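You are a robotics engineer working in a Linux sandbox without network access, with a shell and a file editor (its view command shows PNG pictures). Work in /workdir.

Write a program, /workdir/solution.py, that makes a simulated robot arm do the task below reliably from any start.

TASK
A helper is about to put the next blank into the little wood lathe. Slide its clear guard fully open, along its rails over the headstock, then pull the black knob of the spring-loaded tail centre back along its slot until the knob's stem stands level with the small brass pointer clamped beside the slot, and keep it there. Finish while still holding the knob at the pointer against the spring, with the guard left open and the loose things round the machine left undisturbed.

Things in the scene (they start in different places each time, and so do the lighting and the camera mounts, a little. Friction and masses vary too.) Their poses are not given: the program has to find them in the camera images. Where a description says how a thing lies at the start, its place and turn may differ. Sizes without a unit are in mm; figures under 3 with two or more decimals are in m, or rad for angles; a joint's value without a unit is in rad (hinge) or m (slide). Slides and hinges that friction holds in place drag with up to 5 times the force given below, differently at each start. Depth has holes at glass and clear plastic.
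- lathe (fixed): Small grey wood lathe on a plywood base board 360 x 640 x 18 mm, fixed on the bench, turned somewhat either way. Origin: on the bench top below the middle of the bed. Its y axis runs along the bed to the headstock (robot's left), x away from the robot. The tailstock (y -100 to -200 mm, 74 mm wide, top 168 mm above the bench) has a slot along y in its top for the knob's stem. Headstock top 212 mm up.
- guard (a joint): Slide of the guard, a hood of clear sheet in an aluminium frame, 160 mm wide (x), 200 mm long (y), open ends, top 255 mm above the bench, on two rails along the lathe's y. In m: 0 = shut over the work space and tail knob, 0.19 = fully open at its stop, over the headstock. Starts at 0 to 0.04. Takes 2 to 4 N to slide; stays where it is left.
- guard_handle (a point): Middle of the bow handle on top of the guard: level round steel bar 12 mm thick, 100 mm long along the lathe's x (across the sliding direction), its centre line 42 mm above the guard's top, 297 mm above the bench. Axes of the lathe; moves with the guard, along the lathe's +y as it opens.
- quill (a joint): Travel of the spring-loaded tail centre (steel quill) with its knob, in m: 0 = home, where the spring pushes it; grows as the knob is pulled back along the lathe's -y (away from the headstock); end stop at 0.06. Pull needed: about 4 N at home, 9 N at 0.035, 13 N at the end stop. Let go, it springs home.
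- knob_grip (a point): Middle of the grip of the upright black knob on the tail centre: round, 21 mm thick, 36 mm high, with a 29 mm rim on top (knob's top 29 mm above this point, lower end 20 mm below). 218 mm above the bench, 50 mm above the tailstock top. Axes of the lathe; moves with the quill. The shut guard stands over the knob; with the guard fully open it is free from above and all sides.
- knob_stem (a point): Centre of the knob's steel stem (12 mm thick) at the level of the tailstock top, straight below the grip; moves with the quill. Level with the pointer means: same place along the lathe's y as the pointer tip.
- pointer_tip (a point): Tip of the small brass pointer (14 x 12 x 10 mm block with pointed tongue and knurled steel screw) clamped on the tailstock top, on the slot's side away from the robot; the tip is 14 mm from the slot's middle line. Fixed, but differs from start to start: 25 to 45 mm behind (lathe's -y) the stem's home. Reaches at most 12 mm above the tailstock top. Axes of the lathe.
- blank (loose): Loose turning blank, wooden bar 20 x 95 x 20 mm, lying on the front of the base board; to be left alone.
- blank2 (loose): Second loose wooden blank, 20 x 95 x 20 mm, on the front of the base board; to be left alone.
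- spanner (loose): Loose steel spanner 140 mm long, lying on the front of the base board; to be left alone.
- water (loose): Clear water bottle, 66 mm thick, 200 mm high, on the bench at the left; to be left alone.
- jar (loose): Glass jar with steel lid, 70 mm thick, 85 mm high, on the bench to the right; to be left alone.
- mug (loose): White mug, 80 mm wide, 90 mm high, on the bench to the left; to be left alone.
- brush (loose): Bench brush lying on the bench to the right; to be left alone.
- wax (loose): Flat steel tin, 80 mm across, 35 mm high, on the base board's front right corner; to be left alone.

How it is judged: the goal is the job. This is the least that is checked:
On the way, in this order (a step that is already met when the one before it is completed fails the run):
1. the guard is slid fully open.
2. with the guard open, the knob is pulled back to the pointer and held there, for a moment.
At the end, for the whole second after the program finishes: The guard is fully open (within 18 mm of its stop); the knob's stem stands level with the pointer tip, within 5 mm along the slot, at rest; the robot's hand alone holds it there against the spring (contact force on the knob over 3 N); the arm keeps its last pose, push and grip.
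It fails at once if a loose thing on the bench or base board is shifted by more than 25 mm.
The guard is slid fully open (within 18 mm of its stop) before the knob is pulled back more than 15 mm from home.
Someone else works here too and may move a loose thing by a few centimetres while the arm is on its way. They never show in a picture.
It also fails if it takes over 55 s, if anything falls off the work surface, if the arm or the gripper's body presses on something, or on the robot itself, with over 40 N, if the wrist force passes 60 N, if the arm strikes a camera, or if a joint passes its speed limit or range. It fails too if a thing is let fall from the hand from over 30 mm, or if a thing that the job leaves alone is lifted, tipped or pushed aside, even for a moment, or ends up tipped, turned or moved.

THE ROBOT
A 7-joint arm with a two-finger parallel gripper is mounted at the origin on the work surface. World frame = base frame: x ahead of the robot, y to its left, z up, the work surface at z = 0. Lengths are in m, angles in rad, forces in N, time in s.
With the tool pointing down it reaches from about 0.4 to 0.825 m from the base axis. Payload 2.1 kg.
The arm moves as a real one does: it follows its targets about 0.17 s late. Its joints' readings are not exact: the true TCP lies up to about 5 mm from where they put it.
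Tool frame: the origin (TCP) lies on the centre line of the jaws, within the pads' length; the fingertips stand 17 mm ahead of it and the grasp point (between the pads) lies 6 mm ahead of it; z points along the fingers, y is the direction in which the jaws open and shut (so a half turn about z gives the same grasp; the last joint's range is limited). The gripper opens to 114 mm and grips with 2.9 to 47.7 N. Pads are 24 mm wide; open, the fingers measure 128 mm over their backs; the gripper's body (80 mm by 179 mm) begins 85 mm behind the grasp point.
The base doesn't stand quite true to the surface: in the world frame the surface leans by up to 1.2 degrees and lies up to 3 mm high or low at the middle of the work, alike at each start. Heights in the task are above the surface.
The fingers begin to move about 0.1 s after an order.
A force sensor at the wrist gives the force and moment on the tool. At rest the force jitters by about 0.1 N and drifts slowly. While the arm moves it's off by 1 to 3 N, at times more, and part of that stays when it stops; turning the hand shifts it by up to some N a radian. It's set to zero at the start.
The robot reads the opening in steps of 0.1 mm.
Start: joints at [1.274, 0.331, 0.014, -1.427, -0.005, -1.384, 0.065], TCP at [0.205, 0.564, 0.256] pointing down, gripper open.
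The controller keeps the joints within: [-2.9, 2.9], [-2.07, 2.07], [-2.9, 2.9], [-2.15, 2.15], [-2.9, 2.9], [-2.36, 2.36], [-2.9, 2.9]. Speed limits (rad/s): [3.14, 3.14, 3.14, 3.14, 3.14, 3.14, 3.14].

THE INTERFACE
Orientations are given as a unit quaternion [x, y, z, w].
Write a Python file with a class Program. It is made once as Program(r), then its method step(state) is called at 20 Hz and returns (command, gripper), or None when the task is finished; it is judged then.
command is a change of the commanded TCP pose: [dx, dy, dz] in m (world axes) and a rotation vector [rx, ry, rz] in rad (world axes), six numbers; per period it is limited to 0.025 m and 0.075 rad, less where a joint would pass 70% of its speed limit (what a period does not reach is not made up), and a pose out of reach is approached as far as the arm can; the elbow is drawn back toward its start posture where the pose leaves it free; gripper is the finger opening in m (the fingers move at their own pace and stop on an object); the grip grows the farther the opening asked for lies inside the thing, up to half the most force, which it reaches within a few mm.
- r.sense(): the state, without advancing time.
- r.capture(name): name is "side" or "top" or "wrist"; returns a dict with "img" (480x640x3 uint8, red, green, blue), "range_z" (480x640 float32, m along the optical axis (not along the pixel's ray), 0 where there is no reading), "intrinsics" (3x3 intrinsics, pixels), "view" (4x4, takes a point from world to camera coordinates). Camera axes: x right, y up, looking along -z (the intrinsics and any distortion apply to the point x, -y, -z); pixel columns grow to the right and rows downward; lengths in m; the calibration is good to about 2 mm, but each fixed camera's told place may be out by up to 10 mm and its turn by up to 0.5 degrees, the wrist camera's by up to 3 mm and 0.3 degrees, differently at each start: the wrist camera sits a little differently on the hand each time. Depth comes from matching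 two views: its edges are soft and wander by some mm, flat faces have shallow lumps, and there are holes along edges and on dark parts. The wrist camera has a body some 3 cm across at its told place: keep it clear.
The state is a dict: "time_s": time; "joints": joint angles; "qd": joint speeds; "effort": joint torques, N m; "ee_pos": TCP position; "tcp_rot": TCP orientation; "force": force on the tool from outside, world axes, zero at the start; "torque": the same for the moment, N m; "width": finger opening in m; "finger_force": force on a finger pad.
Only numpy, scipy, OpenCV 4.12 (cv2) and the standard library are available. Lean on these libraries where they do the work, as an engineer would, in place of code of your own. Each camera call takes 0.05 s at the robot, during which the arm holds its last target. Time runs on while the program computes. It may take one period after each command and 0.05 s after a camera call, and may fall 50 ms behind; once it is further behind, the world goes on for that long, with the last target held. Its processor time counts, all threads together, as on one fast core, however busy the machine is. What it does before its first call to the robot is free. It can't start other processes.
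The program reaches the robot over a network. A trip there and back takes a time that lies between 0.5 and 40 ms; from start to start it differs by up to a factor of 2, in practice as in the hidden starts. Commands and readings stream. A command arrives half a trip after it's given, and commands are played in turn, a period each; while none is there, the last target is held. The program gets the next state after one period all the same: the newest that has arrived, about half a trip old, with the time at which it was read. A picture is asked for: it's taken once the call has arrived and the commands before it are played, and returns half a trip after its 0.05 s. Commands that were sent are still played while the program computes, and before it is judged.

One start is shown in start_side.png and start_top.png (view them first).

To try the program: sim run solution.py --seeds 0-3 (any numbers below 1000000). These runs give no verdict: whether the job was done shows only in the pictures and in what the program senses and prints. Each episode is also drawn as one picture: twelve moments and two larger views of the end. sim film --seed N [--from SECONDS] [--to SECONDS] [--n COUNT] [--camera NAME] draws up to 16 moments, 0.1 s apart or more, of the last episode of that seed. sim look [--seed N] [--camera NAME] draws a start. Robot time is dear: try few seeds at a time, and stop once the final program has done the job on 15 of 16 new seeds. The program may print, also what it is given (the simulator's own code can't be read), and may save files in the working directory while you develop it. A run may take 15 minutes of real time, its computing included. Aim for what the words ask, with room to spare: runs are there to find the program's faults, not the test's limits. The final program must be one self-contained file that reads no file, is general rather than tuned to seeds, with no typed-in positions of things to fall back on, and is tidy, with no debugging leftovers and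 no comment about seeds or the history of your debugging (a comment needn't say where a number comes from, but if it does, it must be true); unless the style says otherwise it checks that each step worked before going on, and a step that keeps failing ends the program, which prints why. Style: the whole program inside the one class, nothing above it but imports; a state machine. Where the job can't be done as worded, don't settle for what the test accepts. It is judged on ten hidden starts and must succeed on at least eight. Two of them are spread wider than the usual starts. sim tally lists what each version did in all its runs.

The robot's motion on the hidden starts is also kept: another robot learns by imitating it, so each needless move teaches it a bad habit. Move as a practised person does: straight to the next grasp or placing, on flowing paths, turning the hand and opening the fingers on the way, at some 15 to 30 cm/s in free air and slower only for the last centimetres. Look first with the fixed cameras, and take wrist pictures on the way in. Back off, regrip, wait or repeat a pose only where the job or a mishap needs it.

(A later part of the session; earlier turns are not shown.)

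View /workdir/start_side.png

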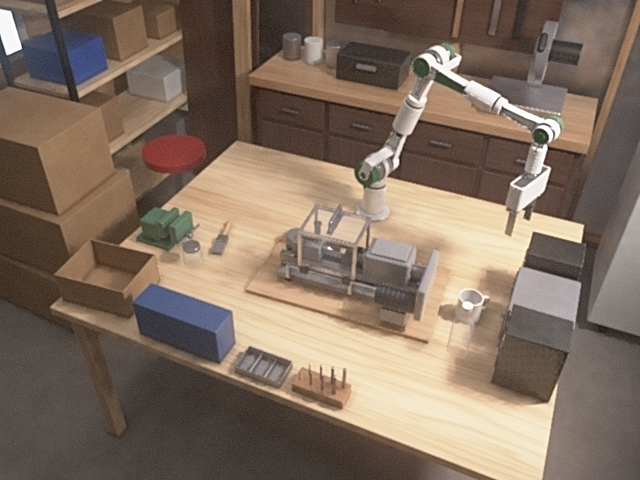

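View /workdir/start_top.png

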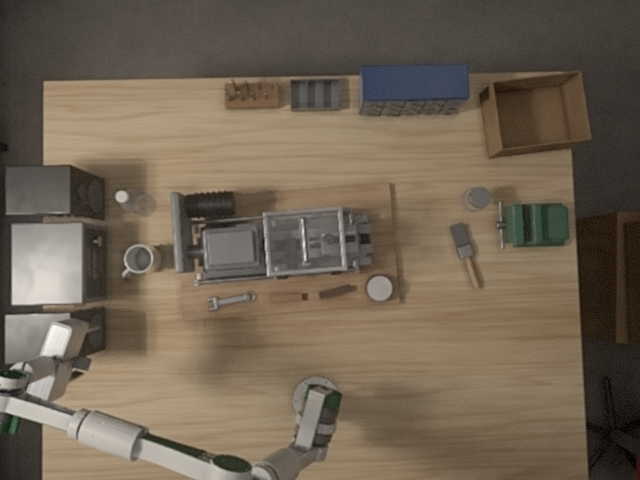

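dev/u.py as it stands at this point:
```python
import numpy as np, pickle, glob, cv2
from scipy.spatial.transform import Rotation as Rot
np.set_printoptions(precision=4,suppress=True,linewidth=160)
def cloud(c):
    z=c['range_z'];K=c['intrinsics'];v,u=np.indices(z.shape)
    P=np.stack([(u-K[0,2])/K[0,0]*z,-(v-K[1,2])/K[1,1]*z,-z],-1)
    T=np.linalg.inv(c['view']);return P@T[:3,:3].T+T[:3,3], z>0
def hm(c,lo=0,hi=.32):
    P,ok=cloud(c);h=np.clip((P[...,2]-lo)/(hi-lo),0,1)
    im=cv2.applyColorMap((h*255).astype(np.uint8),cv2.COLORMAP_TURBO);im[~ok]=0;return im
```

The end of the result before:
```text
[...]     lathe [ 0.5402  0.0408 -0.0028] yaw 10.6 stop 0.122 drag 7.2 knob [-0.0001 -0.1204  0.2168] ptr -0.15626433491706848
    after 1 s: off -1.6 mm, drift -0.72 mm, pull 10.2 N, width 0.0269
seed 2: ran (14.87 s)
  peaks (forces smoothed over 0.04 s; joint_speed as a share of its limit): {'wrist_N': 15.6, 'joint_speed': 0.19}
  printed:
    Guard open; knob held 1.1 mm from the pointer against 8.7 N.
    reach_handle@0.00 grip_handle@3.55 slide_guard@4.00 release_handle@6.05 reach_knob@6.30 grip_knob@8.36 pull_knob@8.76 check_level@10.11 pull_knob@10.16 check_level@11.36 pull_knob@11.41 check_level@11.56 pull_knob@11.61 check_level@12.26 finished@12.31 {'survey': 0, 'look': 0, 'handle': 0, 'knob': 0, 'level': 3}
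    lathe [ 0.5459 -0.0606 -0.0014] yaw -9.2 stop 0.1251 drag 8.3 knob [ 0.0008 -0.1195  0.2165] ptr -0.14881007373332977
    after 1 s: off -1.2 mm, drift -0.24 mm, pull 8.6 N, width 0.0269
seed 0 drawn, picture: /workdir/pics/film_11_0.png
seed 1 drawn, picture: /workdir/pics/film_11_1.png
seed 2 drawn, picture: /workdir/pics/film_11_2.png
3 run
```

```bash
cd /workdir/dev; cat > lg.py <<'E'
from u import *
import sys
log,pics,o,A=pickle.load(open(glob.glob('logs/'+sys.argv[1]+'*')[0],'rb'))
t0,t1,k=float(sys.argv[2]),float(sys.argv[3]),int(sys.argv[4])
for l in log[::k]:
    if t0<=l['time_s']<=t1: print('%.2f %-14s'%(l['time_s'],l['state']),((l['cmd']-o)@A*1000).round(1),((l['ee_pos']-o)@A*1000).round(1),(l['force']@A).round(1),round(l['width']*1000,1),round(l['finger_force'],1),np.degrees((Rot.from_quat(l['tcp_rot'])*Rot.from_matrix(A*[1,-1,-1]).inv()).as_rotvec()@A).round(1))
E
python3 lg.py 540 2.2 14 1
cat > fin.py <<'E'
from u import *
import sys,os
fs=sorted(glob.glob('logs/*.pkl'),key=os.path.getmtime)[-int(sys.argv[1]):];ims=[];z=4 if len(fs)<5 else 2.4
for f in fs:
    log,pics,o,A=pickle.load(open(f,'rb'));c=[p for p in pics if p[0]=='wrist'][-1][3]
    g=lambda im:cv2.resize(im[200:360,260:420],None,fx=z,fy=z,interpolation=cv2.INTER_CUBIC)
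    im=g(c['img'][...,::-1]);cv2.putText(im,f[5:-4],(5,20),0,.6,(0,255,255),2)
    ims.append(np.vstack([im,g(hm(c,.15,.28))]) if z==4 else im)
while len(ims)>4 and len(ims)%4: ims.append(ims[0]*0)
cv2.imwrite('a.png',np.vstack([np.hstack(ims[i:i+4]) for i in range(0,len(ims),4)]))
E
python3 fin.py 3
```

View /workdir/dev/a.png

```text
2.20 reach_handle   [-37.4  99.7 410.3] [-58.4 154.3 410.9] [ 0.2  0.8 -0.9] 50.0 0.0 [ 0.4 -0.5  3.6]
2.25 reach_handle   [-32.8  86.6 408.7] [-53.7 141.2 411.5] [ 0.6  0.5 -0.4] 50.0 0.0 [ 0.4 -0.5  2.5]
2.30 reach_handle   [-28.4  73.5 406.2] [-49.1 128.1 411.6] [0.1 0.4 0.3] 50.0 0.0 [ 0.4 -0.5  1.6]
2.35 reach_handle   [-24.1  60.6 403. ] [-44.5 115.  411.1] [-0.5  0.6  0.6] 50.0 0.0 [ 0.4 -0.5  1. ]
2.40 reach_handle   [-20.   48.5 398.9] [-40.1 101.9 410.1] [-0.6 -0.4  1. ] 50.0 0.0 [ 0.4 -0.4  0.5]
2.45 reach_handle   [-16.1  35.6 393.4] [-35.7  88.9 408.5] [-1.  -0.6  0.3] 50.0 0.0 [ 0.4 -0.4  0.2]
2.55 reach_handle   [-12.5  22.3 386.3] [-27.8  62.8 403.5] [ 0.1 -0.6 -1. ] 50.0 0.0 [ 0.3 -0.4 -0.4]
2.60 reach_handle   [ -9.4   9.3 377.6] [-25.9  52.4 401.2] [-1.1  0.2  0.7] 50.0 0.0 [ 0.3 -0.3 -0.5]
2.65 reach_handle   [ -6.6  -2.5 367.7] [-24.2  44.4 397.7] [-1.5  0.9  0.7] 50.0 0.0 [ 0.4  0.  -0.4]
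2.70 reach_handle   [ -4.6 -11.9 357.5] [-19.4  36.  393.6] [-0.9  1.3  1.1] 50.0 0.0 [ 0.4 -0.2 -0.2]
2.75 reach_handle   [ -3.  -18.7 347.6] [-14.   23.8 387.9] [-0.8 -0.2  1.8] 50.0 0.0 [ 0.2 -0.5 -0.2]
2.80 reach_handle   [ -1.8 -23.3 338.3] [-10.5  11.4 380.3] [-1.1 -0.1  1.3] 50.0 0.0 [ 0.2 -0.6 -0.2]
2.85 reach_handle   [ -1.1 -26.4 329.8] [ -8.2  -0.8 371.5] [-0.  -1.6  0.1] 50.0 0.0 [ 0.  -0.5 -0.3]
2.90 reach_handle   [ -0.6 -28.5 322.3] [ -6.3  -9.7 362.3] [-1.   0.4  0. ] 50.0 0.0 [ 0.1 -0.5 -0.3]
2.95 reach_handle   [ -0.3 -29.9 315.8] [ -4.9 -17.5 353.1] [-1.7 -0.6  0.1] 50.0 0.0 [ 0.  -0.4 -0.3]
3.00 reach_handle   [ -0.1 -30.7 310.5] [ -3.8 -23.4 344.4] [-1.4 -0.5 -0.3] 50.0 0.0 [-0.  -0.4 -0.4]
3.05 reach_handle   [ -0.  -31.3 306.4] [ -3.  -27.4 336.1] [-0.9 -0.9 -0.7] 50.0 0.0 [-0.  -0.4 -0.4]
3.10 reach_handle   [ -0.  -31.6 303.6] [ -2.4 -30.1 328.7] [-0.8 -0.2 -0.5] 50.0 0.0 [ 0.  -0.4 -0.4]
3.15 reach_handle   [ -0.  -31.7 303. ] [ -1.9 -31.8 322.1] [-0.5  0.   0.2] 50.0 0.0 [ 0.  -0.4 -0.4]
3.20 reach_handle   [ -0.  -31.7 303. ] [ -1.5 -32.5 316.2] [-0.1 -0.1 -0.8] 50.0 0.0 [ 0.  -0.3 -0.4]
3.25 grip_handle    [ -0.  -31.7 303. ] [ -1.2 -32.7 311.6] [-0.3  0.4 -1. ] 50.0 0.0 [ 0.  -0.2 -0.3]
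3.30 grip_handle    [ -0.  -31.7 303. ] [ -1.  -32.5 308.4] [-0.9  0.2 -0.5] 50.0 0.0 [ 0.  -0.2 -0.3]
3.35 grip_handle    [ -0.  -31.7 303. ] [ -0.8 -32.3 306.3] [-1.3 -0.  -0.3] 50.0 0.0 [ 0.  -0.1 -0.2]
3.40 grip_handle    [ -0.  -31.7 303. ] [ -0.6 -32.1 304.9] [-0.8 -0.   0.1] 47.1 0.0 [ 0.  -0.1 -0.1]
3.45 grip_handle    [ -0.  -31.7 303. ] [ -0.4 -31.8 303.8] [-0.8  0.4  0.2] 41.6 0.0 [ 0.  -0.1 -0.1]
3.50 grip_handle    [ -0.  -31.7 303. ] [ -0.2 -31.6 302.8] [-0.7  0.3 -0.3] 35.3 0.0 [ 0.   0.  -0.1]
3.55 grip_handle    [ -0.  -31.7 303. ] [ -0.1 -31.5 302.1] [-0.4  0.5 -0.3] 28.8 0.0 [ 0.   0.1 -0.1]
3.60 grip_handle    [ -0.  -31.7 303. ] [ -0.  -31.3 301.4] [-0.4  0.3 -0.5] 22.1 0.0 [-0.   0.1 -0.1]
3.65 grip_handle    [ -0.  -31.7 303. ] [ -0.1 -32.5 301.3] [-0.7 -0.4 -1.8] 15.4 1.7 [-0.2  0.1 -0.2]
3.70 slide_guard    [ -0.  -31.7 303. ] [ -0.1 -34.3 301.5] [ 0.1 -1.2 -1.7] 11.5 23.8 [-0.4  0.1 -0.2]
3.75 slide_guard    [ -0.  -30.2 303. ] [ -0.1 -34.3 301.5] [ 0.6 -1.5 -2.1] 11.5 23.9 [-0.4  0.1 -0.2]
3.80 slide_guard    [ -0.  -27.2 303. ] [ -0.1 -34.3 301.5] [ 0.9 -2.  -2.8] 11.5 23.8 [-0.4  0.1 -0.2]
3.85 slide_guard    [ -0.  -22.7 303. ] [ -0.1 -34.3 301.5] [ 1.3 -2.7 -3.7] 11.5 23.9 [-0.4  0.  -0.2]
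3.90 slide_guard    [  0.  -16.7 303. ] [ -0.2 -34.3 301.5] [ 2.1 -3.5 -4.7] 11.7 23.9 [-0.4 -0.  -0.3]
3.95 slide_guard    [ -0.   -9.2 303. ] [ -0.2 -34.3 301.5] [ 3.9 -4.2 -6.8] 11.7 23.9 [-0.4 -0.1 -0.4]
4.00 slide_guard    [ -0.   -0.2 303. ] [ -0.2 -34.  301.5] [ 4.3 -7.4 -7. ] 11.7 23.9 [-0.7 -0.1 -0.5]
4.05 slide_guard    [  0.    8.8 303. ] [ -0.2 -31.5 301.5] [ 5.1 -7.4 -7.2] 11.7 23.9 [-0.7 -0.2 -0.6]
4.10 slide_guard    [ -0.   17.8 303. ] [ -0.2 -26.9 301.5] [ 4.8 -7.9 -7.4] 11.7 23.9 [-0.8 -0.2 -0.7]
4.15 slide_guard    [ -0.   26.8 303. ] [ -0.2 -20.4 301.5] [ 5.  -8.1 -6.7] 11.7 23.9 [-0.8 -0.2 -0.7]
4.20 slide_guard    [ -0.   35.8 303. ] [ -0.2 -12.8 301.4] [ 4.3 -8.1 -6.9] 11.7 23.9 [-0.7 -0.1 -0.7]
4.25 slide_guard    [ -0.   44.8 303. ] [ -0.1  -4.5 301.4] [ 4.2 -8.2 -7.1] 11.7 23.9 [-0.7 -0.1 -0.7]
4.30 slide_guard    [ -0.   53.8 303. ] [ -0.1   4.  301.4] [ 4.8 -7.6 -6.8] 11.7 23.9 [-0.7 -0.1 -0.8]
4.35 slide_guard    [  0.   62.8 303. ] [ -0.1  12.6 301.4] [ 4.3 -7.8 -6.3] 11.7 23.9 [-0.7 -0.1 -0.8]
4.40 slide_guard    [ -0.   71.8 303. ] [ -0.1  21.4 301.4] [ 3.7 -7.3 -5.7] 11.7 23.9 [-0.8 -0.1 -0.8]
4.45 slide_guard    [  0.   80.6 303. ] [ -0.   30.1 301.4] [ 3.3 -7.6 -6. ] 11.7 23.9 [-0.8 -0.1 -0.8]
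4.50 slide_guard    [  0.   88.6 303. ] [ -0.   39.  301.4] [ 3.4 -7.2 -5.7] 11.7 23.9 [-0.8 -0.  -0.8]
4.55 slide_guard    [  0.   95.8 303. ] [  0.   47.8 301.4] [ 3.9 -7.5 -5.5] 11.7 23.9 [-0.8 -0.  -0.8]
4.60 slide_guard    [  0.  102.2 303. ] [  0.   56.5 301.3] [ 3.  -7.8 -5.2] 11.7 23.9 [-0.8 -0.  -0.8]
4.65 slide_guard    [ -0.  107.8 303. ] [  0.1  64.9 301.3] [ 2.7 -7.8 -5.5] 11.7 23.9 [-0.8 -0.  -0.8]
4.70 slide_guard    [  0.  112.6 303. ] [  0.1  72.9 301.3] [ 2.4 -7.8 -6.2] 11.7 23.9 [-0.7  0.  -0.8]
4.75 slide_guard    [  0.  116.5 303. ] [  0.1  80.2 301.3] [ 2.3 -6.8 -5. ] 11.7 23.9 [-0.7  0.  -0.8]
4.80 slide_guard    [  0.  119.6 303. ] [  0.1  86.8 301.3] [ 2.  -6.7 -4.6] 11.7 23.9 [-0.7  0.  -0.7]
4.85 slide_guard    [  0.  121.9 303. ] [  0.1  92.6 301.3] [ 2.4 -6.7 -4. ] 11.7 23.9 [-0.7  0.  -0.7]
4.90 slide_guard    [  0.  123.7 303. ] [  0.1  97.7 301.3] [ 2.  -6.3 -3.6] 11.7 23.9 [-0.7  0.  -0.7]
4.95 slide_guard    [  0.  125.4 303. ] [  0.1 101.8 301.2] [ 1.9 -6.7 -3.3] 11.7 23.9 [-0.7 -0.  -0.7]
5.00 slide_guard    [  0.  127.2 303. ] [  0.1 105.2 301.2] [ 2.  -6.5 -2.4] 11.7 23.9 [-0.7 -0.  -0.7]
5.05 slide_guard    [  0.  128.9 303. ] [  0.1 107.9 301.2] [ 2.1 -6.1 -2.5] 11.7 23.9 [-0.7 -0.  -0.7]
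5.10 slide_guard    [  0.  130.7 303. ] [  0.1 110.1 301.2] [ 2.8 -6.  -2.3] 11.7 23.9 [-0.7 -0.  -0.7]
5.15 slide_guard    [ -0.  132.4 303. ] [  0.2 112.  301.2] [ 2.8 -6.4 -1.7] 11.7 23.9 [-0.7 -0.  -0.7]
5.20 slide_guard    [  0.  134.2 303. ] [  0.2 113.8 301.2] [ 2.8 -6.2 -1.6] 11.7 23.9 [-0.7 -0.  -0.7]
5.25 slide_guard    [ -0.  135.9 303. ] [  0.2 115.6 301.2] [ 2.9 -6.  -1.9] 11.7 23.9 [-0.7 -0.1 -0.7]
5.30 slide_guard    [  0.  137.7 303. ] [  0.2 117.3 301.2] [ 2.7 -6.5 -0.9] 11.7 23.9 [-0.7 -0.1 -0.8]
5.35 slide_guard    [  0.  139.4 303. ] [  0.2 119.  301.2] [ 2.9 -6.8 -0.6] 11.7 23.9 [-0.8 -0.1 -0.8]
5.40 slide_guard    [ -0.  141.2 303. ] [  0.2 120.7 301.2] [ 2.9 -6.7 -1. ] 11.7 23.9 [-0.8 -0.1 -0.8]
5.45 slide_guard    [  0.  142.9 303. ] [  0.2 121.9 301.2] [ 3.1 -7.9 -1. ] 11.7 23.9 [-0.8 -0.1 -0.7]
5.50 slide_guard    [  0.  144.7 303. ] [  0.2 121.9 301.2] [ 3.2 -9.1 -2.9] 11.7 24.0 [-1.  -0.1 -0.8]
5.55 release_handle [  0.  144.7 303. ] [  0.2 122.  301.2] [  3.4 -10.3  -3.4] 11.7 24.0 [-1.1 -0.1 -0.9]
5.60 release_handle [ -0.  143.2 303. ] [  0.2 122.  301.2] [  3.3 -11.2  -4.3] 11.7 24.0 [-1.2 -0.1 -1. ]
5.65 release_handle [ -0.  140.2 303. ] [  0.2 122.  301.2] [  3.3 -12.1  -4.9] 11.7 24.0 [-1.3 -0.1 -1. ]
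5.70 release_handle [  0.  136.2 303. ] [  0.2 123.3 301.1] [ 3.4 -9.5 -4.6] 14.6 4.6 [-1.2 -0.1 -1.4]
5.75 release_handle [  0.  133.6 303. ] [  0.3 126.  301.1] [ 4.1 -6.2 -2.9] 20.1 3.5 [-1.  -0.1 -1.2]
5.80 reach_knob     [  0.  133.2 303. ] [ -0.1 129.  301.1] [ 3.1 -3.5 -0.3] 26.3 1.8 [-0.6 -0.  -1. ]
5.85 reach_knob     [ -0.  133.2 304.5] [ -1.6 132.2 301. ] [-0.9 -1.  -0.1] 32.8 0.6 [-0.2  0.2 -0.8]
5.90 reach_knob     [  0.  133.2 307.5] [ -1.9 135.5 301.1] [-0.2  0.2 -0. ] 39.6 0.2 [ 0.2  0.2 -0.5]
5.95 reach_knob     [ -0.  133.2 312. ] [ -3.  138.1 301.2] [-1.5  0.9 -0.3] 46.3 0.0 [ 0.3  0.4 -0.2]
6.00 reach_knob     [  0. 133. 318.] [ -3.3 140.2 301.9] [-1.8  0.8 -0.2] 53.1 0.0 [0.3 0.4 0.1]
6.05 reach_knob     [  0.  132.4 325.5] [ -2.4 139.5 303.9] [-0.4 -0.1 -0. ] 57.6 0.0 [0.2 0.3 0.2]
6.10 reach_knob     [ -0.  130.7 334.3] [ -2.1 137.9 307.4] [-1.   0.4 -0.6] 59.1 0.0 [0.2 0.2 0.1]
6.15 reach_knob     [  0.  126.8 344. ] [ -1.7 136.4 312.1] [-0.5  0.4 -0.5] 59.7 0.0 [0.1 0.2 0. ]
6.20 reach_knob     [  0.  119.4 353.3] [ -1.3 135.  318.2] [-1.1  0.9 -0.2] 59.9 0.0 [ 0.1  0.2 -0. ]
6.25 reach_knob     [ -0.  108.1 360.8] [ -1.  133.4 325.6] [-0.6  0.9  0.2] 60.0 0.0 [ 0.1  0.1 -0. ]
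6.30 reach_knob     [  0.   95.1 365.8] [ -1.  131.7 333.7] [-0.6  0.8 -0.6] 60.0 0.0 [0.1 0.1 0.1]
6.35 reach_knob     [  0.   81.4 368.9] [ -0.6 127.3 342.2] [-1.2  0.9 -0.4] 60.0 0.0 [0.2 0.  0.2]
6.40 reach_knob     [  0.   67.6 370.8] [ -0.4 120.4 350. ] [-0.5  1.8  0.7] 60.0 0.0 [ 0.2 -0.   0.2]
6.45 reach_knob     [ -0.   53.6 371.7] [ -0.1 111.1 356.6] [-0.3  0.8 -0.2] 60.0 0.0 [ 0.2 -0.   0.2]
6.50 reach_knob     [  0.   39.6 371.9] [  0.1  99.4 361.8] [-0.6  0.  -0.1] 60.0 0.0 [ 0.1 -0.1  0.2]
6.55 reach_knob     [  0.   25.6 371.4] [  0.3  86.6 365.6] [-0.8  1.4  0.9] 60.0 0.0 [ 0.1 -0.1  0.1]
6.60 reach_knob     [  0.   11.7 370.3] [  0.4  73.3 368.1] [-0.8  0.5 -0.5] 60.0 0.0 [ 0.1 -0.1  0.1]
6.65 reach_knob     [ -0.   -2.2 368.6] [  0.3  59.7 370. ] [-1.  -0.4  0.1] 60.0 0.0 [ 0.1 -0.1  0.1]
6.70 reach_knob     [ -0.  -16.1 366.3] [  0.1  45.8 371.3] [-2.3 -1.2  0.6] 60.0 0.0 [ 0.1 -0.2  0.1]
6.75 reach_knob     [ -0.  -29.7 363.4] [ -0.1  31.8 372. ] [-0.4  0.   0.6] 60.0 0.0 [ 0.1 -0.3  0.1]
6.80 reach_knob     [  0.  -43.2 359.6] [ -0.4  17.9 371.4] [-1.2  0.9 -1. ] 60.0 0.0 [ 0.1 -0.2  0.1]
6.85 reach_knob     [ -0.  -56.4 355. ] [ -0.5   3.9 370.1] [-0.8  0.8 -0.5] 60.0 0.0 [ 0.1 -0.2  0.1]
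6.90 reach_knob     [  0.  -69.2 349.3] [ -0.4 -10.1 367.9] [-0.7  0.1 -0.5] 60.0 0.0 [ 0.1 -0.2  0.2]
6.95 reach_knob     [ -0.  -81.3 342.1] [ -0.2 -24.2 365.4] [-2.1  0.8  0.4] 60.0 0.0 [ 0.1 -0.3  0.1]
7.06 reach_knob     [ -0.  -92.3 333.3] [  0.2 -53.1 359.3] [-0.7 -0.7 -0.4] 60.0 0.0 [-0.  -0.5 -0.2]
7.11 reach_knob     [  -0.  -101.7  322.7] [ -0.4 -63.1 356.5] [-1.1  0.8  0.9] 60.0 0.0 [-0.1 -0.5 -0.3]
7.16 reach_knob     [  -0.1 -109.   310.5] [ -0.8 -71.  352. ] [-1.2  1.   0.5] 60.0 0.0 [-0.  -0.3 -0.2]
7.21 reach_knob     [  -0.1 -114.1  297.2] [ -0.5 -77.8 345.3] [-1.3  0.6 -0.4] 60.0 0.0 [ 0.1 -0.3  0.1]
7.26 reach_knob     [  -0.1 -117.1  284.4] [  0.6 -85.4 336.9] [-0.6  0.6  0.3] 60.0 0.0 [ 0.1 -0.3  0.3]
7.31 reach_knob     [  -0.1 -118.8  272.6] [  1.4 -94.6 326.9] [-1.5 -0.4  0.6] 60.0 0.0 [ 0.  -0.5  0.2]
7.36 reach_knob     [  -0.1 -119.7  262.1] [   2.2 -103.8  315.7] [-1.1 -0.5  0.5] 60.0 0.0 [-0.1 -0.7  0. ]
7.41 reach_knob     [  -0.1 -120.1  252.7] [   0.8 -110.7  304. ] [-1.5 -0.9  0.2] 60.0 0.0 [-0.1 -0.5 -0.2]
7.46 reach_knob     [  -0.1 -120.3  244.5] [   0.2 -114.9  292.3] [-0.6 -0.7  0.8] 60.0 0.0 [-0.1 -0.4 -0.2]
7.51 reach_knob     [  -0.1 -120.3  237.5] [   0.5 -116.7  281.1] [-1.2 -1.3  0.3] 60.0 0.0 [-0.1 -0.4 -0.2]
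7.56 reach_knob     [  -0.1 -120.4  231.7] [   1.5 -117.   270.5] [-1.1  0.1 -0.6] 60.0 0.0 [-0.  -0.5 -0.1]
7.61 reach_knob     [  -0.1 -120.4  227.2] [   1.8 -117.8  261.3] [-0.9  0.4 -0.8] 60.0 0.0 [-0.  -0.5 -0. ]
7.66 reach_knob     [  -0.1 -120.4  224.1] [   1.6 -118.8  253. ] [-1.4 -0.3 -0. ] 60.0 0.0 [-0.  -0.5 -0.1]
7.71 reach_knob     [  -0.1 -120.4  222.8] [   1.3 -120.1  245.8] [-0.5  0.  -0.1] 60.0 0.0 [-0.  -0.5 -0.2]
7.76 reach_knob     [  -0.1 -120.4  222.8] [   1.  -120.6  239.5] [-0.8 -0.7  0.8] 60.0 0.0 [-0.  -0.5 -0.2]
7.81 grip_knob      [  -0.1 -120.4  222.8] [   0.8 -120.3  234.2] [-0.9  0.6  0.2] 60.0 0.0 [ 0.  -0.4 -0.2]
7.86 grip_knob      [  -0.1 -120.4  222.8] [   0.6 -120.   230.2] [-1.   0.4 -0.6] 60.0 0.0 [ 0.  -0.3 -0.2]
7.91 grip_knob      [  -0.1 -120.4  222.8] [   0.3 -120.   227.5] [-0.9  0.  -0.1] 60.0 0.0 [ 0.  -0.3 -0.1]
7.96 grip_knob      [  -0.1 -120.4  222.8] [   0.2 -120.1  225.9] [-0.4  0.1  0.1] 57.1 0.0 [ 0.  -0.2 -0.1]
8.01 grip_knob      [  -0.1 -120.4  222.8] [   0.1 -120.1  224.8] [-0.7  0.2  0.2] 51.6 0.0 [ 0.  -0.2 -0.1]
8.06 grip_knob      [  -0.1 -120.4  222.8] [  -0.  -120.1  224.1] [-0.9  0.5  0.2] 45.3 0.0 [ 0.  -0.1 -0.1]
8.11 grip_knob      [  -0.1 -120.4  222.8] [  -0.1 -120.1  223.6] [-0.7  0.2  0.2] 38.8 0.0 [ 0.  -0.1 -0.1]
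8.16 grip_knob      [  -0.1 -120.4  222.8] [  -0.2 -121.8  223.4] [ 0.5 -1.9 -0.2] 32.1 0.2 [-0.3 -0.1 -0.2]
8.21 pull_knob      [  -0.1 -120.4  222.8] [  -0.3 -123.9  223.4] [ 0.7 -1.2 -0.2] 26.9 23.9 [-0.5 -0.1  0. ]
8.26 pull_knob      [  -0.1 -121.9  222.8] [  -0.3 -123.9  223.4] [-0.3 -2.2  1.8] 26.9 23.8 [-0.5 -0.1  0. ]
8.31 pull_knob      [  -0.1 -124.9  222.8] [  -0.3 -123.9  223.3] [-0.5 -1.4  3.2] 26.9 23.9 [-0.4 -0.1 -0. ]
8.36 pull_knob      [  -0.1 -128.4  222.8] [  -0.3 -123.8  223.3] [-0.8 -1.8  4.4] 26.9 23.8 [-0.4 -0.1 -0.1]
8.41 pull_knob      [  -0.1 -131.9  222.8] [  -0.3 -123.8  223.3] [-0.9 -1.2  6.2] 26.9 23.9 [-0.3 -0.  -0.1]
8.46 pull_knob      [  -0.1 -135.4  222.8] [  -0.3 -123.8  223.2] [-0.7  0.6  8.3] 26.9 23.9 [-0.1 -0.1 -0. ]
8.51 pull_knob      [  -0.1 -138.9  222.8] [  -0.3 -123.8  223.2] [-1.   0.7  7.6] 26.9 23.9 [ 0.  -0.1  0. ]
8.56 pull_knob      [  -0.1 -142.4  222.8] [  -0.3 -123.7  223.2] [-1.1  1.2  8.2] 26.9 23.9 [ 0.3 -0.   0.1]
8.61 pull_knob      [  -0.1 -145.9  222.8] [  -0.4 -123.7  223.2] [0.  5.3 7.9] 26.9 23.9 [0.6 0.  0.1]
8.66 pull_knob      [  -0.1 -149.4  222.8] [  -0.4 -124.3  223.1] [-1.1  6.5  8.7] 26.9 23.9 [0.8 0.1 0.2]
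8.71 pull_knob      [  -0.1 -152.9  222.8] [  -0.4 -126.7  223.1] [-1.3  6.1  8.8] 26.9 23.9 [0.9 0.2 0.3]
8.76 pull_knob      [  -0.1 -155.6  222.8] [  -0.4 -129.6  223.1] [-1.1  6.5  9.2] 26.9 23.9 [0.9 0.2 0.3]
8.81 pull_knob      [  -0.1 -156.3  222.8] [  -0.4 -132.5  223.1] [-1.6  6.7  9.3] 26.9 23.9 [0.9 0.2 0.3]
8.86 pull_knob      [  -0.1 -156.3  222.8] [  -0.4 -135.4  223.1] [-2.2  6.9  9.8] 26.9 23.9 [1.  0.2 0.3]
8.91 pull_knob      [  -0.1 -156.3  222.8] [  -0.5 -138.   223.1] [-2.5  7.   9.5] 26.9 23.9 [1.  0.2 0.3]
8.96 pull_knob      [  -0.1 -156.3  222.8] [  -0.4 -139.8  223.1] [-2.4  7.4  9.3] 26.9 23.9 [1.  0.2 0.3]
9.01 pull_knob      [  -0.1 -156.3  222.8] [  -0.5 -140.9  223. ] [-2.3  7.4  9.3] 26.9 23.9 [1.  0.2 0.3]
9.06 pull_knob      [  -0.1 -156.3  222.8] [  -0.5 -141.3  223. ] [-2.2  7.4  9.5] 26.9 23.9 [1.1 0.3 0.3]
9.11 pull_knob      [  -0.1 -156.3  222.8] [  -0.5 -141.6  223. ] [-2.4  7.3  9.8] 26.9 23.8 [1.1 0.3 0.3]
9.16 pull_knob      [  -0.1 -156.3  222.8] [  -0.5 -141.8  223. ] [-2.6  7.4 10.4] 26.9 23.8 [1.1 0.3 0.3]
9.21 pull_knob      [  -0.1 -156.3  222.8] [  -0.5 -142.   223. ] [-2.7  7.3 10.8] 26.9 23.8 [1.1 0.3 0.3]
9.26 pull_knob      [  -0.1 -156.3  222.8] [  -0.5 -142.   223. ] [-2.9  7.6 11.3] 26.9 23.8 [1.1 0.3 0.3]
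9.31 pull_knob      [  -0.1 -156.3  222.8] [  -0.5 -142.2  223. ] [-3.1  7.7 11.8] 26.9 23.8 [1.1 0.3 0.3]
9.36 pull_knob      [  -0.1 -156.3  222.8] [  -0.5 -142.3  223. ] [-3.4  7.6 12.5] 26.9 23.8 [1.1 0.3 0.3]
9.41 pull_knob      [  -0.1 -156.3  222.8] [  -0.5 -142.4  222.9] [-3.5  7.8 13.1] 26.9 23.8 [1.1 0.4 0.3]
9.46 pull_knob      [  -0.1 -156.3  222.8] [  -0.5 -142.5  222.9] [-3.7  7.7 13.5] 26.9 23.8 [1.1 0.4 0.3]
9.51 pull_knob      [  -0.1 -156.3  222.8] [  -0.5 -142.7  222.9] [-3.9  7.6 14.2] 26.9 23.8 [1.1 0.4 0.3]
9.56 pull_knob      [  -0.1 -156.3  222.8] [  -0.5 -142.8  222.9] [-3.9  7.7 14.8] 26.9 23.8 [1.1 0.4 0.3]
9.61 pull_knob      [  -0.1 -156.3  222.8] [  -0.5 -142.8  222.9] [-4.2  7.8 14.2] 26.9 23.8 [1.1 0.4 0.3]
9.66 pull_knob      [  -0.1 -156.3  222.8] [  -0.5 -142.9  222.9] [-4.4  7.7 13.9] 26.9 23.8 [1.1 0.4 0.3]
9.71 pull_knob      [  -0.1 -156.3  222.8] [  -0.5 -142.9  222.9] [-4.4  7.8 13.6] 26.9 23.8 [1.1 0.4 0.3]
9.76 pull_knob      [  -0.1 -156.3  222.8] [  -0.5 -143.   222.9] [-4.6  7.8 13.3] 26.9 23.8 [1.1 0.4 0.3]
9.81 check_level    [  -0.1 -156.3  222.8] [  -0.5 -143.   222.9] [-4.8  7.7 13. ] 26.9 23.8 [1.1 0.4 0.3]
9.86 pull_knob      [  -0.1 -156.3  222.8] [  -0.5 -143.1  223. ] [-5.   7.8 12.6] 26.9 23.8 [1.1 0.5 0.3]
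9.96 pull_knob      [  -0.1 -157.8  222.8] [  -0.5 -143.1  223. ] [-5.3  7.8 12.1] 26.9 23.8 [1.1 0.5 0.3]
10.01 pull_knob      [  -0.1 -160.8  222.8] [  -0.5 -143.2  223. ] [-5.3  7.8 11.8] 26.9 23.8 [1.1 0.5 0.3]
10.06 pull_knob      [  -0.1 -164.3  222.8] [  -0.5 -143.3  223. ] [-5.2  8.  12.4] 26.9 23.8 [1.1 0.5 0.3]
10.11 pull_knob      [  -0.1 -167.8  222.8] [  -0.5 -143.8  222.9] [-4.9  8.3 13.1] 26.9 23.8 [1.1 0.5 0.3]
10.16 pull_knob      [  -0.1 -171.1  222.8] [  -0.5 -144.8  223. ] [-4.   8.3 12. ] 26.9 23.9 [1.1 0.4 0.3]
10.21 pull_knob      [  -0.1 -172.7  222.8] [  -0.5 -146.4  223. ] [-3.3  8.7 10.8] 26.9 23.9 [1.2 0.4 0.3]
10.26 pull_knob      [  -0.1 -172.7  222.8] [  -0.5 -148.6  222.9] [-3.2  9.1 10.9] 26.9 23.9 [1.2 0.4 0.3]
10.31 pull_knob      [  -0.1 -172.7  222.8] [  -0.5 -151.1  222.9] [-3.   9.  10.6] 26.9 23.9 [1.2 0.4 0.3]
10.36 pull_knob      [  -0.1 -172.7  222.8] [  -0.5 -153.2  222.9] [-3.2  9.1 10.8] 26.9 23.8 [1.2 0.4 0.3]
10.41 pull_knob      [  -0.1 -172.7  222.8] [  -0.5 -154.5  222.9] [-3.5  9.1 10.6] 26.9 23.9 [1.3 0.3 0.3]
10.46 pull_knob      [  -0.1 -172.7  222.8] [  -0.5 -155.1  222.9] [-3.4  9.5 10.8] 26.9 23.9 [1.3 0.4 0.3]
10.51 pull_knob      [  -0.1 -172.7  222.8] [  -0.5 -155.5  222.9] [-3.3  9.5 10.8] 26.9 23.8 [1.3 0.4 0.3]
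10.56 pull_knob      [  -0.1 -172.7  222.8] [  -0.5 -155.7  222.9] [-3.6  9.6 10.6] 26.9 23.8 [1.3 0.4 0.3]
10.61 pull_knob      [  -0.1 -172.7  222.8] [  -0.5 -155.9  222.9] [-3.5  9.7 10.9] 26.9 23.8 [1.3 0.4 0.3]
10.66 pull_knob      [  -0.1 -172.7  222.8] [  -0.5 -155.9  222.9] [-3.8  9.7 11.1] 26.9 23.8 [1.3 0.4 0.3]
10.71 pull_knob      [  -0.1 -172.7  222.8] [  -0.5 -155.9  222.9] [-3.9  9.7 11.6] 26.9 23.8 [1.3 0.4 0.4]
10.76 pull_knob      [  -0.1 -172.7  222.8] [  -0.5 -156.   222.9] [-4.1  9.7 11.8] 26.9 23.8 [1.3 0.4 0.4]
10.81 pull_knob      [  -0.1 -172.7  222.8] [  -0.5 -156.1  222.9] [-4.2  9.7 12.2] 26.9 23.8 [1.3 0.4 0.4]
10.86 pull_knob      [  -0.1 -172.7  222.8] [  -0.5 -156.2  222.9] [-4.1  9.8 12.7] 26.9 23.8 [1.3 0.4 0.3]
10.91 pull_knob      [  -0.1 -172.7  222.8] [  -0.5 -156.3  222.9] [-4.2  9.7 13. ] 26.9 23.8 [1.3 0.4 0.3]
10.96 pull_knob      [  -0.1 -172.7  222.8] [  -0.5 -156.3  222.9] [-4.3  9.8 13.3] 26.9 23.8 [1.3 0.4 0.3]
11.01 pull_knob      [  -0.1 -172.7  222.8] [  -0.5 -156.4  222.9] [-4.6  9.7 13.5] 26.9 23.8 [1.3 0.5 0.3]
11.06 pull_knob      [  -0.1 -172.7  222.8] [  -0.5 -156.5  222.8] [-4.7  9.8 13.8] 26.9 23.8 [1.3 0.5 0.3]
11.11 pull_knob      [  -0.1 -172.7  222.8] [  -0.5 -156.6  222.8] [-4.7  9.8 14.2] 26.9 23.8 [1.3 0.5 0.3]
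11.16 pull_knob      [  -0.1 -172.7  222.8] [  -0.5 -156.6  222.8] [-4.8  9.7 14.2] 26.9 23.8 [1.3 0.5 0.3]
11.21 pull_knob      [  -0.1 -172.7  222.8] [  -0.5 -156.7  222.8] [-5.   9.7 14.8] 26.9 23.8 [1.3 0.5 0.3]
11.26 pull_knob      [  -0.1 -172.7  222.8] [  -0.5 -156.8  222.8] [-5.1  9.7 15. ] 26.9 23.8 [1.3 0.5 0.3]
11.31 pull_knob      [  -0.1 -172.7  222.8] [  -0.5 -156.8  222.8] [-5.2  9.7 15.2] 26.9 23.8 [1.3 0.5 0.3]
11.36 pull_knob      [  -0.1 -172.7  222.8] [  -0.5 -156.9  222.8] [-5.2  9.7 14.8] 26.9 23.8 [1.3 0.5 0.3]
11.41 check_level    [  -0.1 -172.7  222.8] [  -0.5 -156.9  222.8] [-5.3  9.6 14.4] 26.9 23.8 [1.3 0.5 0.3]
11.46 pull_knob      [  -0.1 -172.7  222.8] [  -0.5 -156.9  222.8] [-5.5  9.7 14.4] 26.9 23.8 [1.3 0.5 0.3]
11.56 pull_knob      [  -0.1 -174.2  222.8] [  -0.5 -157.   222.8] [-5.6  9.6 14.1] 26.9 23.8 [1.3 0.5 0.3]
11.61 check_level    [  -0.1 -175.1  222.8] [  -0.5 -157.   222.8] [-5.7  9.7 14. ] 26.9 23.8 [1.3 0.5 0.4]
11.66 pull_knob      [  -0.1 -175.1  222.8] [  -0.5 -157.1  222.8] [-5.6  9.7 14.3] 26.9 23.8 [1.3 0.5 0.3]
11.76 pull_knob      [  -0.1 -176.6  222.8] [  -0.5 -157.9  222.8] [-4.8  9.8 14.3] 26.9 23.8 [1.3 0.5 0.3]
11.81 pull_knob      [  -0.1 -177.3  222.8] [  -0.5 -158.2  222.8] [-4.9  9.9 13.7] 26.9 23.8 [1.3 0.5 0.4]
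11.86 pull_knob      [  -0.1 -177.3  222.8] [  -0.5 -158.4  222.8] [-5.1 10.  13.4] 26.9 23.8 [1.3 0.5 0.4]
11.91 pull_knob      [  -0.1 -177.3  222.8] [  -0.5 -158.9  222.9] [-4.8 10.1 12.6] 26.9 23.8 [1.3 0.4 0.4]
11.96 pull_knob      [  -0.1 -177.3  222.8] [  -0.5 -159.3  222.9] [-4.3  9.8 11.9] 26.9 23.8 [1.3 0.4 0.4]
12.01 pull_knob      [  -0.1 -177.3  222.8] [  -0.5 -159.7  222.9] [-4.1  9.7 11.5] 26.9 23.8 [1.3 0.4 0.4]
12.06 pull_knob      [  -0.1 -177.3  222.8] [  -0.5 -159.8  222.9] [-4.3 10.  11.7] 26.9 23.8 [1.3 0.4 0.4]
12.11 pull_knob      [  -0.1 -177.3  222.8] [  -0.5 -159.9  222.9] [-4.3  9.9 11.6] 26.9 23.8 [1.3 0.4 0.4]
12.16 pull_knob      [  -0.1 -177.3  222.8] [  -0.5 -160.   222.9] [-4.3 10.  11.8] 26.9 23.8 [1.3 0.4 0.4]
12.21 pull_knob      [  -0.1 -177.3  222.8] [  -0.5 -160.   222.9] [-4.4 10.1 12.1] 26.9 23.8 [1.3 0.4 0.4]
12.26 pull_knob      [  -0.1 -177.3  222.8] [  -0.5 -160.1  222.8] [-4.5 10.1 12.3] 26.9 23.8 [1.3 0.4 0.4]
12.31 pull_knob      [  -0.1 -177.3  222.8] [  -0.5 -160.1  222.8] [-4.6 10.  12.5] 26.9 23.8 [1.3 0.4 0.4]
12.36 check_level    [  -0.1 -177.3  222.8] [  -0.5 -160.2  222.8] [-4.6 10.  12.7] 26.9 23.8 [1.3 0.4 0.4]
12.41 finished       [  -0.1 -177.3  222.8] [  -0.5 -160.3  222.8] [-4.8 10.  13. ] 26.9 23.8 [1.3 0.5 0.4]
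12.51 finished       [  -0.1 -177.3  222.8] [  -0.5 -160.3  222.8] [-4.9 10.1 13.4] 26.9 23.8 [1.3 0.5 0.4]
12.56 finished       [  -0.1 -177.3  222.8] [  -0.5 -160.4  222.8] [-4.9 10.  13.4] 26.9 23.8 [1.3 0.5 0.4]
12.61 finished       [  -0.1 -177.3  222.8] [  -0.5 -160.4  222.8] [-5.  10.2 13.7] 26.9 23.8 [1.3 0.5 0.4]
12.66 finished       [  -0.1 -177.3  222.8] [  -0.5 -160.4  222.8] [-5.1 10.  14.1] 26.9 23.8 [1.3 0.5 0.4]
12.71 finished       [  -0.1 -177.3  222.8] [  -0.5 -160.4  222.8] [-5.2 10.1 13.9] 26.9 23.8 [1.3 0.5 0.4]
12.76 finished       [  -0.1 -177.3  222.8] [  -0.5 -160.4  222.8] [-5.3 10.3 14. ] 26.9 23.8 [1.3 0.5 0.4]
12.81 finished       [  -0.1 -177.3  222.8] [  -0.5 -160.5  222.8] [-5.3 10.3 14.1] 26.9 23.8 [1.3 0.5 0.4]
12.86 finished       [  -0.1 -177.3  222.8] [  -0.5 -160.5  222.8] [-5.4 10.2 14.3] 26.9 23.8 [1.3 0.5 0.4]
12.91 finished       [  -0.1 -177.3  222.8] [  -0.5 -160.6  222.8] [-5.4 10.2 14.3] 26.9 23.8 [1.3 0.5 0.4]
12.96 finished       [  -0.1 -177.3  222.8] [  -0.5 -160.6  222.8] [-5.4 10.2 14.6] 26.9 23.8 [1.3 0.5 0.4]
13.01 finished       [  -0.1 -177.3  222.8] [  -0.5 -160.6  222.8] [-5.6 10.1 14.7] 26.9 23.8 [1.3 0.5 0.4]
13.06 finished       [  -0.1 -177.3  222.8] [  -0.5 -160.7  222.8] [-5.7 10.2 14.8] 26.9 23.8 [1.3 0.5 0.4]
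13.11 finished       [  -0.1 -177.3  222.8] [  -0.6 -160.7  222.8] [-5.6 10.3 15. ] 26.9 23.8 [1.3 0.5 0.4]
13.16 finished       [  -0.1 -177.3  222.8] [  -0.5 -160.8  222.8] [-5.8 10.2 15.1] 26.9 23.8 [1.3 0.5 0.4]
13.21 finished       [  -0.1 -177.3  222.8] [  -0.6 -160.8  222.8] [-5.8 10.2 15.4] 26.9 23.8 [1.3 0.5 0.4]
13.26 finished       [  -0.1 -177.3  222.8] [  -0.6 -160.8  222.8] [-5.8 10.3 15.4] 26.9 23.8 [1.3 0.5 0.4]
13.31 finished       [  -0.1 -177.3  222.8] [  -0.6 -160.9  222.8] [-5.8 10.2 15.5] 26.9 23.8 [1.3 0.5 0.4]
13.36 finished       [  -0.1 -177.3  222.8] [  -0.6 -160.9  222.8] [-5.9 10.2 15.6] 26.9 23.8 [1.3 0.5 0.4]
13.41 finished       [  -0.1 -177.3  222.8] [  -0.5 -160.9  222.8] [-5.9 10.2 15.1] 26.9 23.8 [1.3 0.5 0.4]
13.46 finished       [  -0.1 -177.3  222.8] [  -0.5 -160.9  222.8] [-5.9 10.2 15. ] 26.9 23.8 [1.3 0.5 0.4]
13.51 finished       [  -0.1 -177.3  222.8] [  -0.6 -161.   222.8] [-6.1 10.3 15. ] 26.9 23.8 [1.3 0.6 0.4]
13.56 finished       [  -0.1 -177.3  222.8] [  -0.6 -161.   222.8] [-6.  10.2 14.8] 26.9 23.8 [1.3 0.6 0.4]
```

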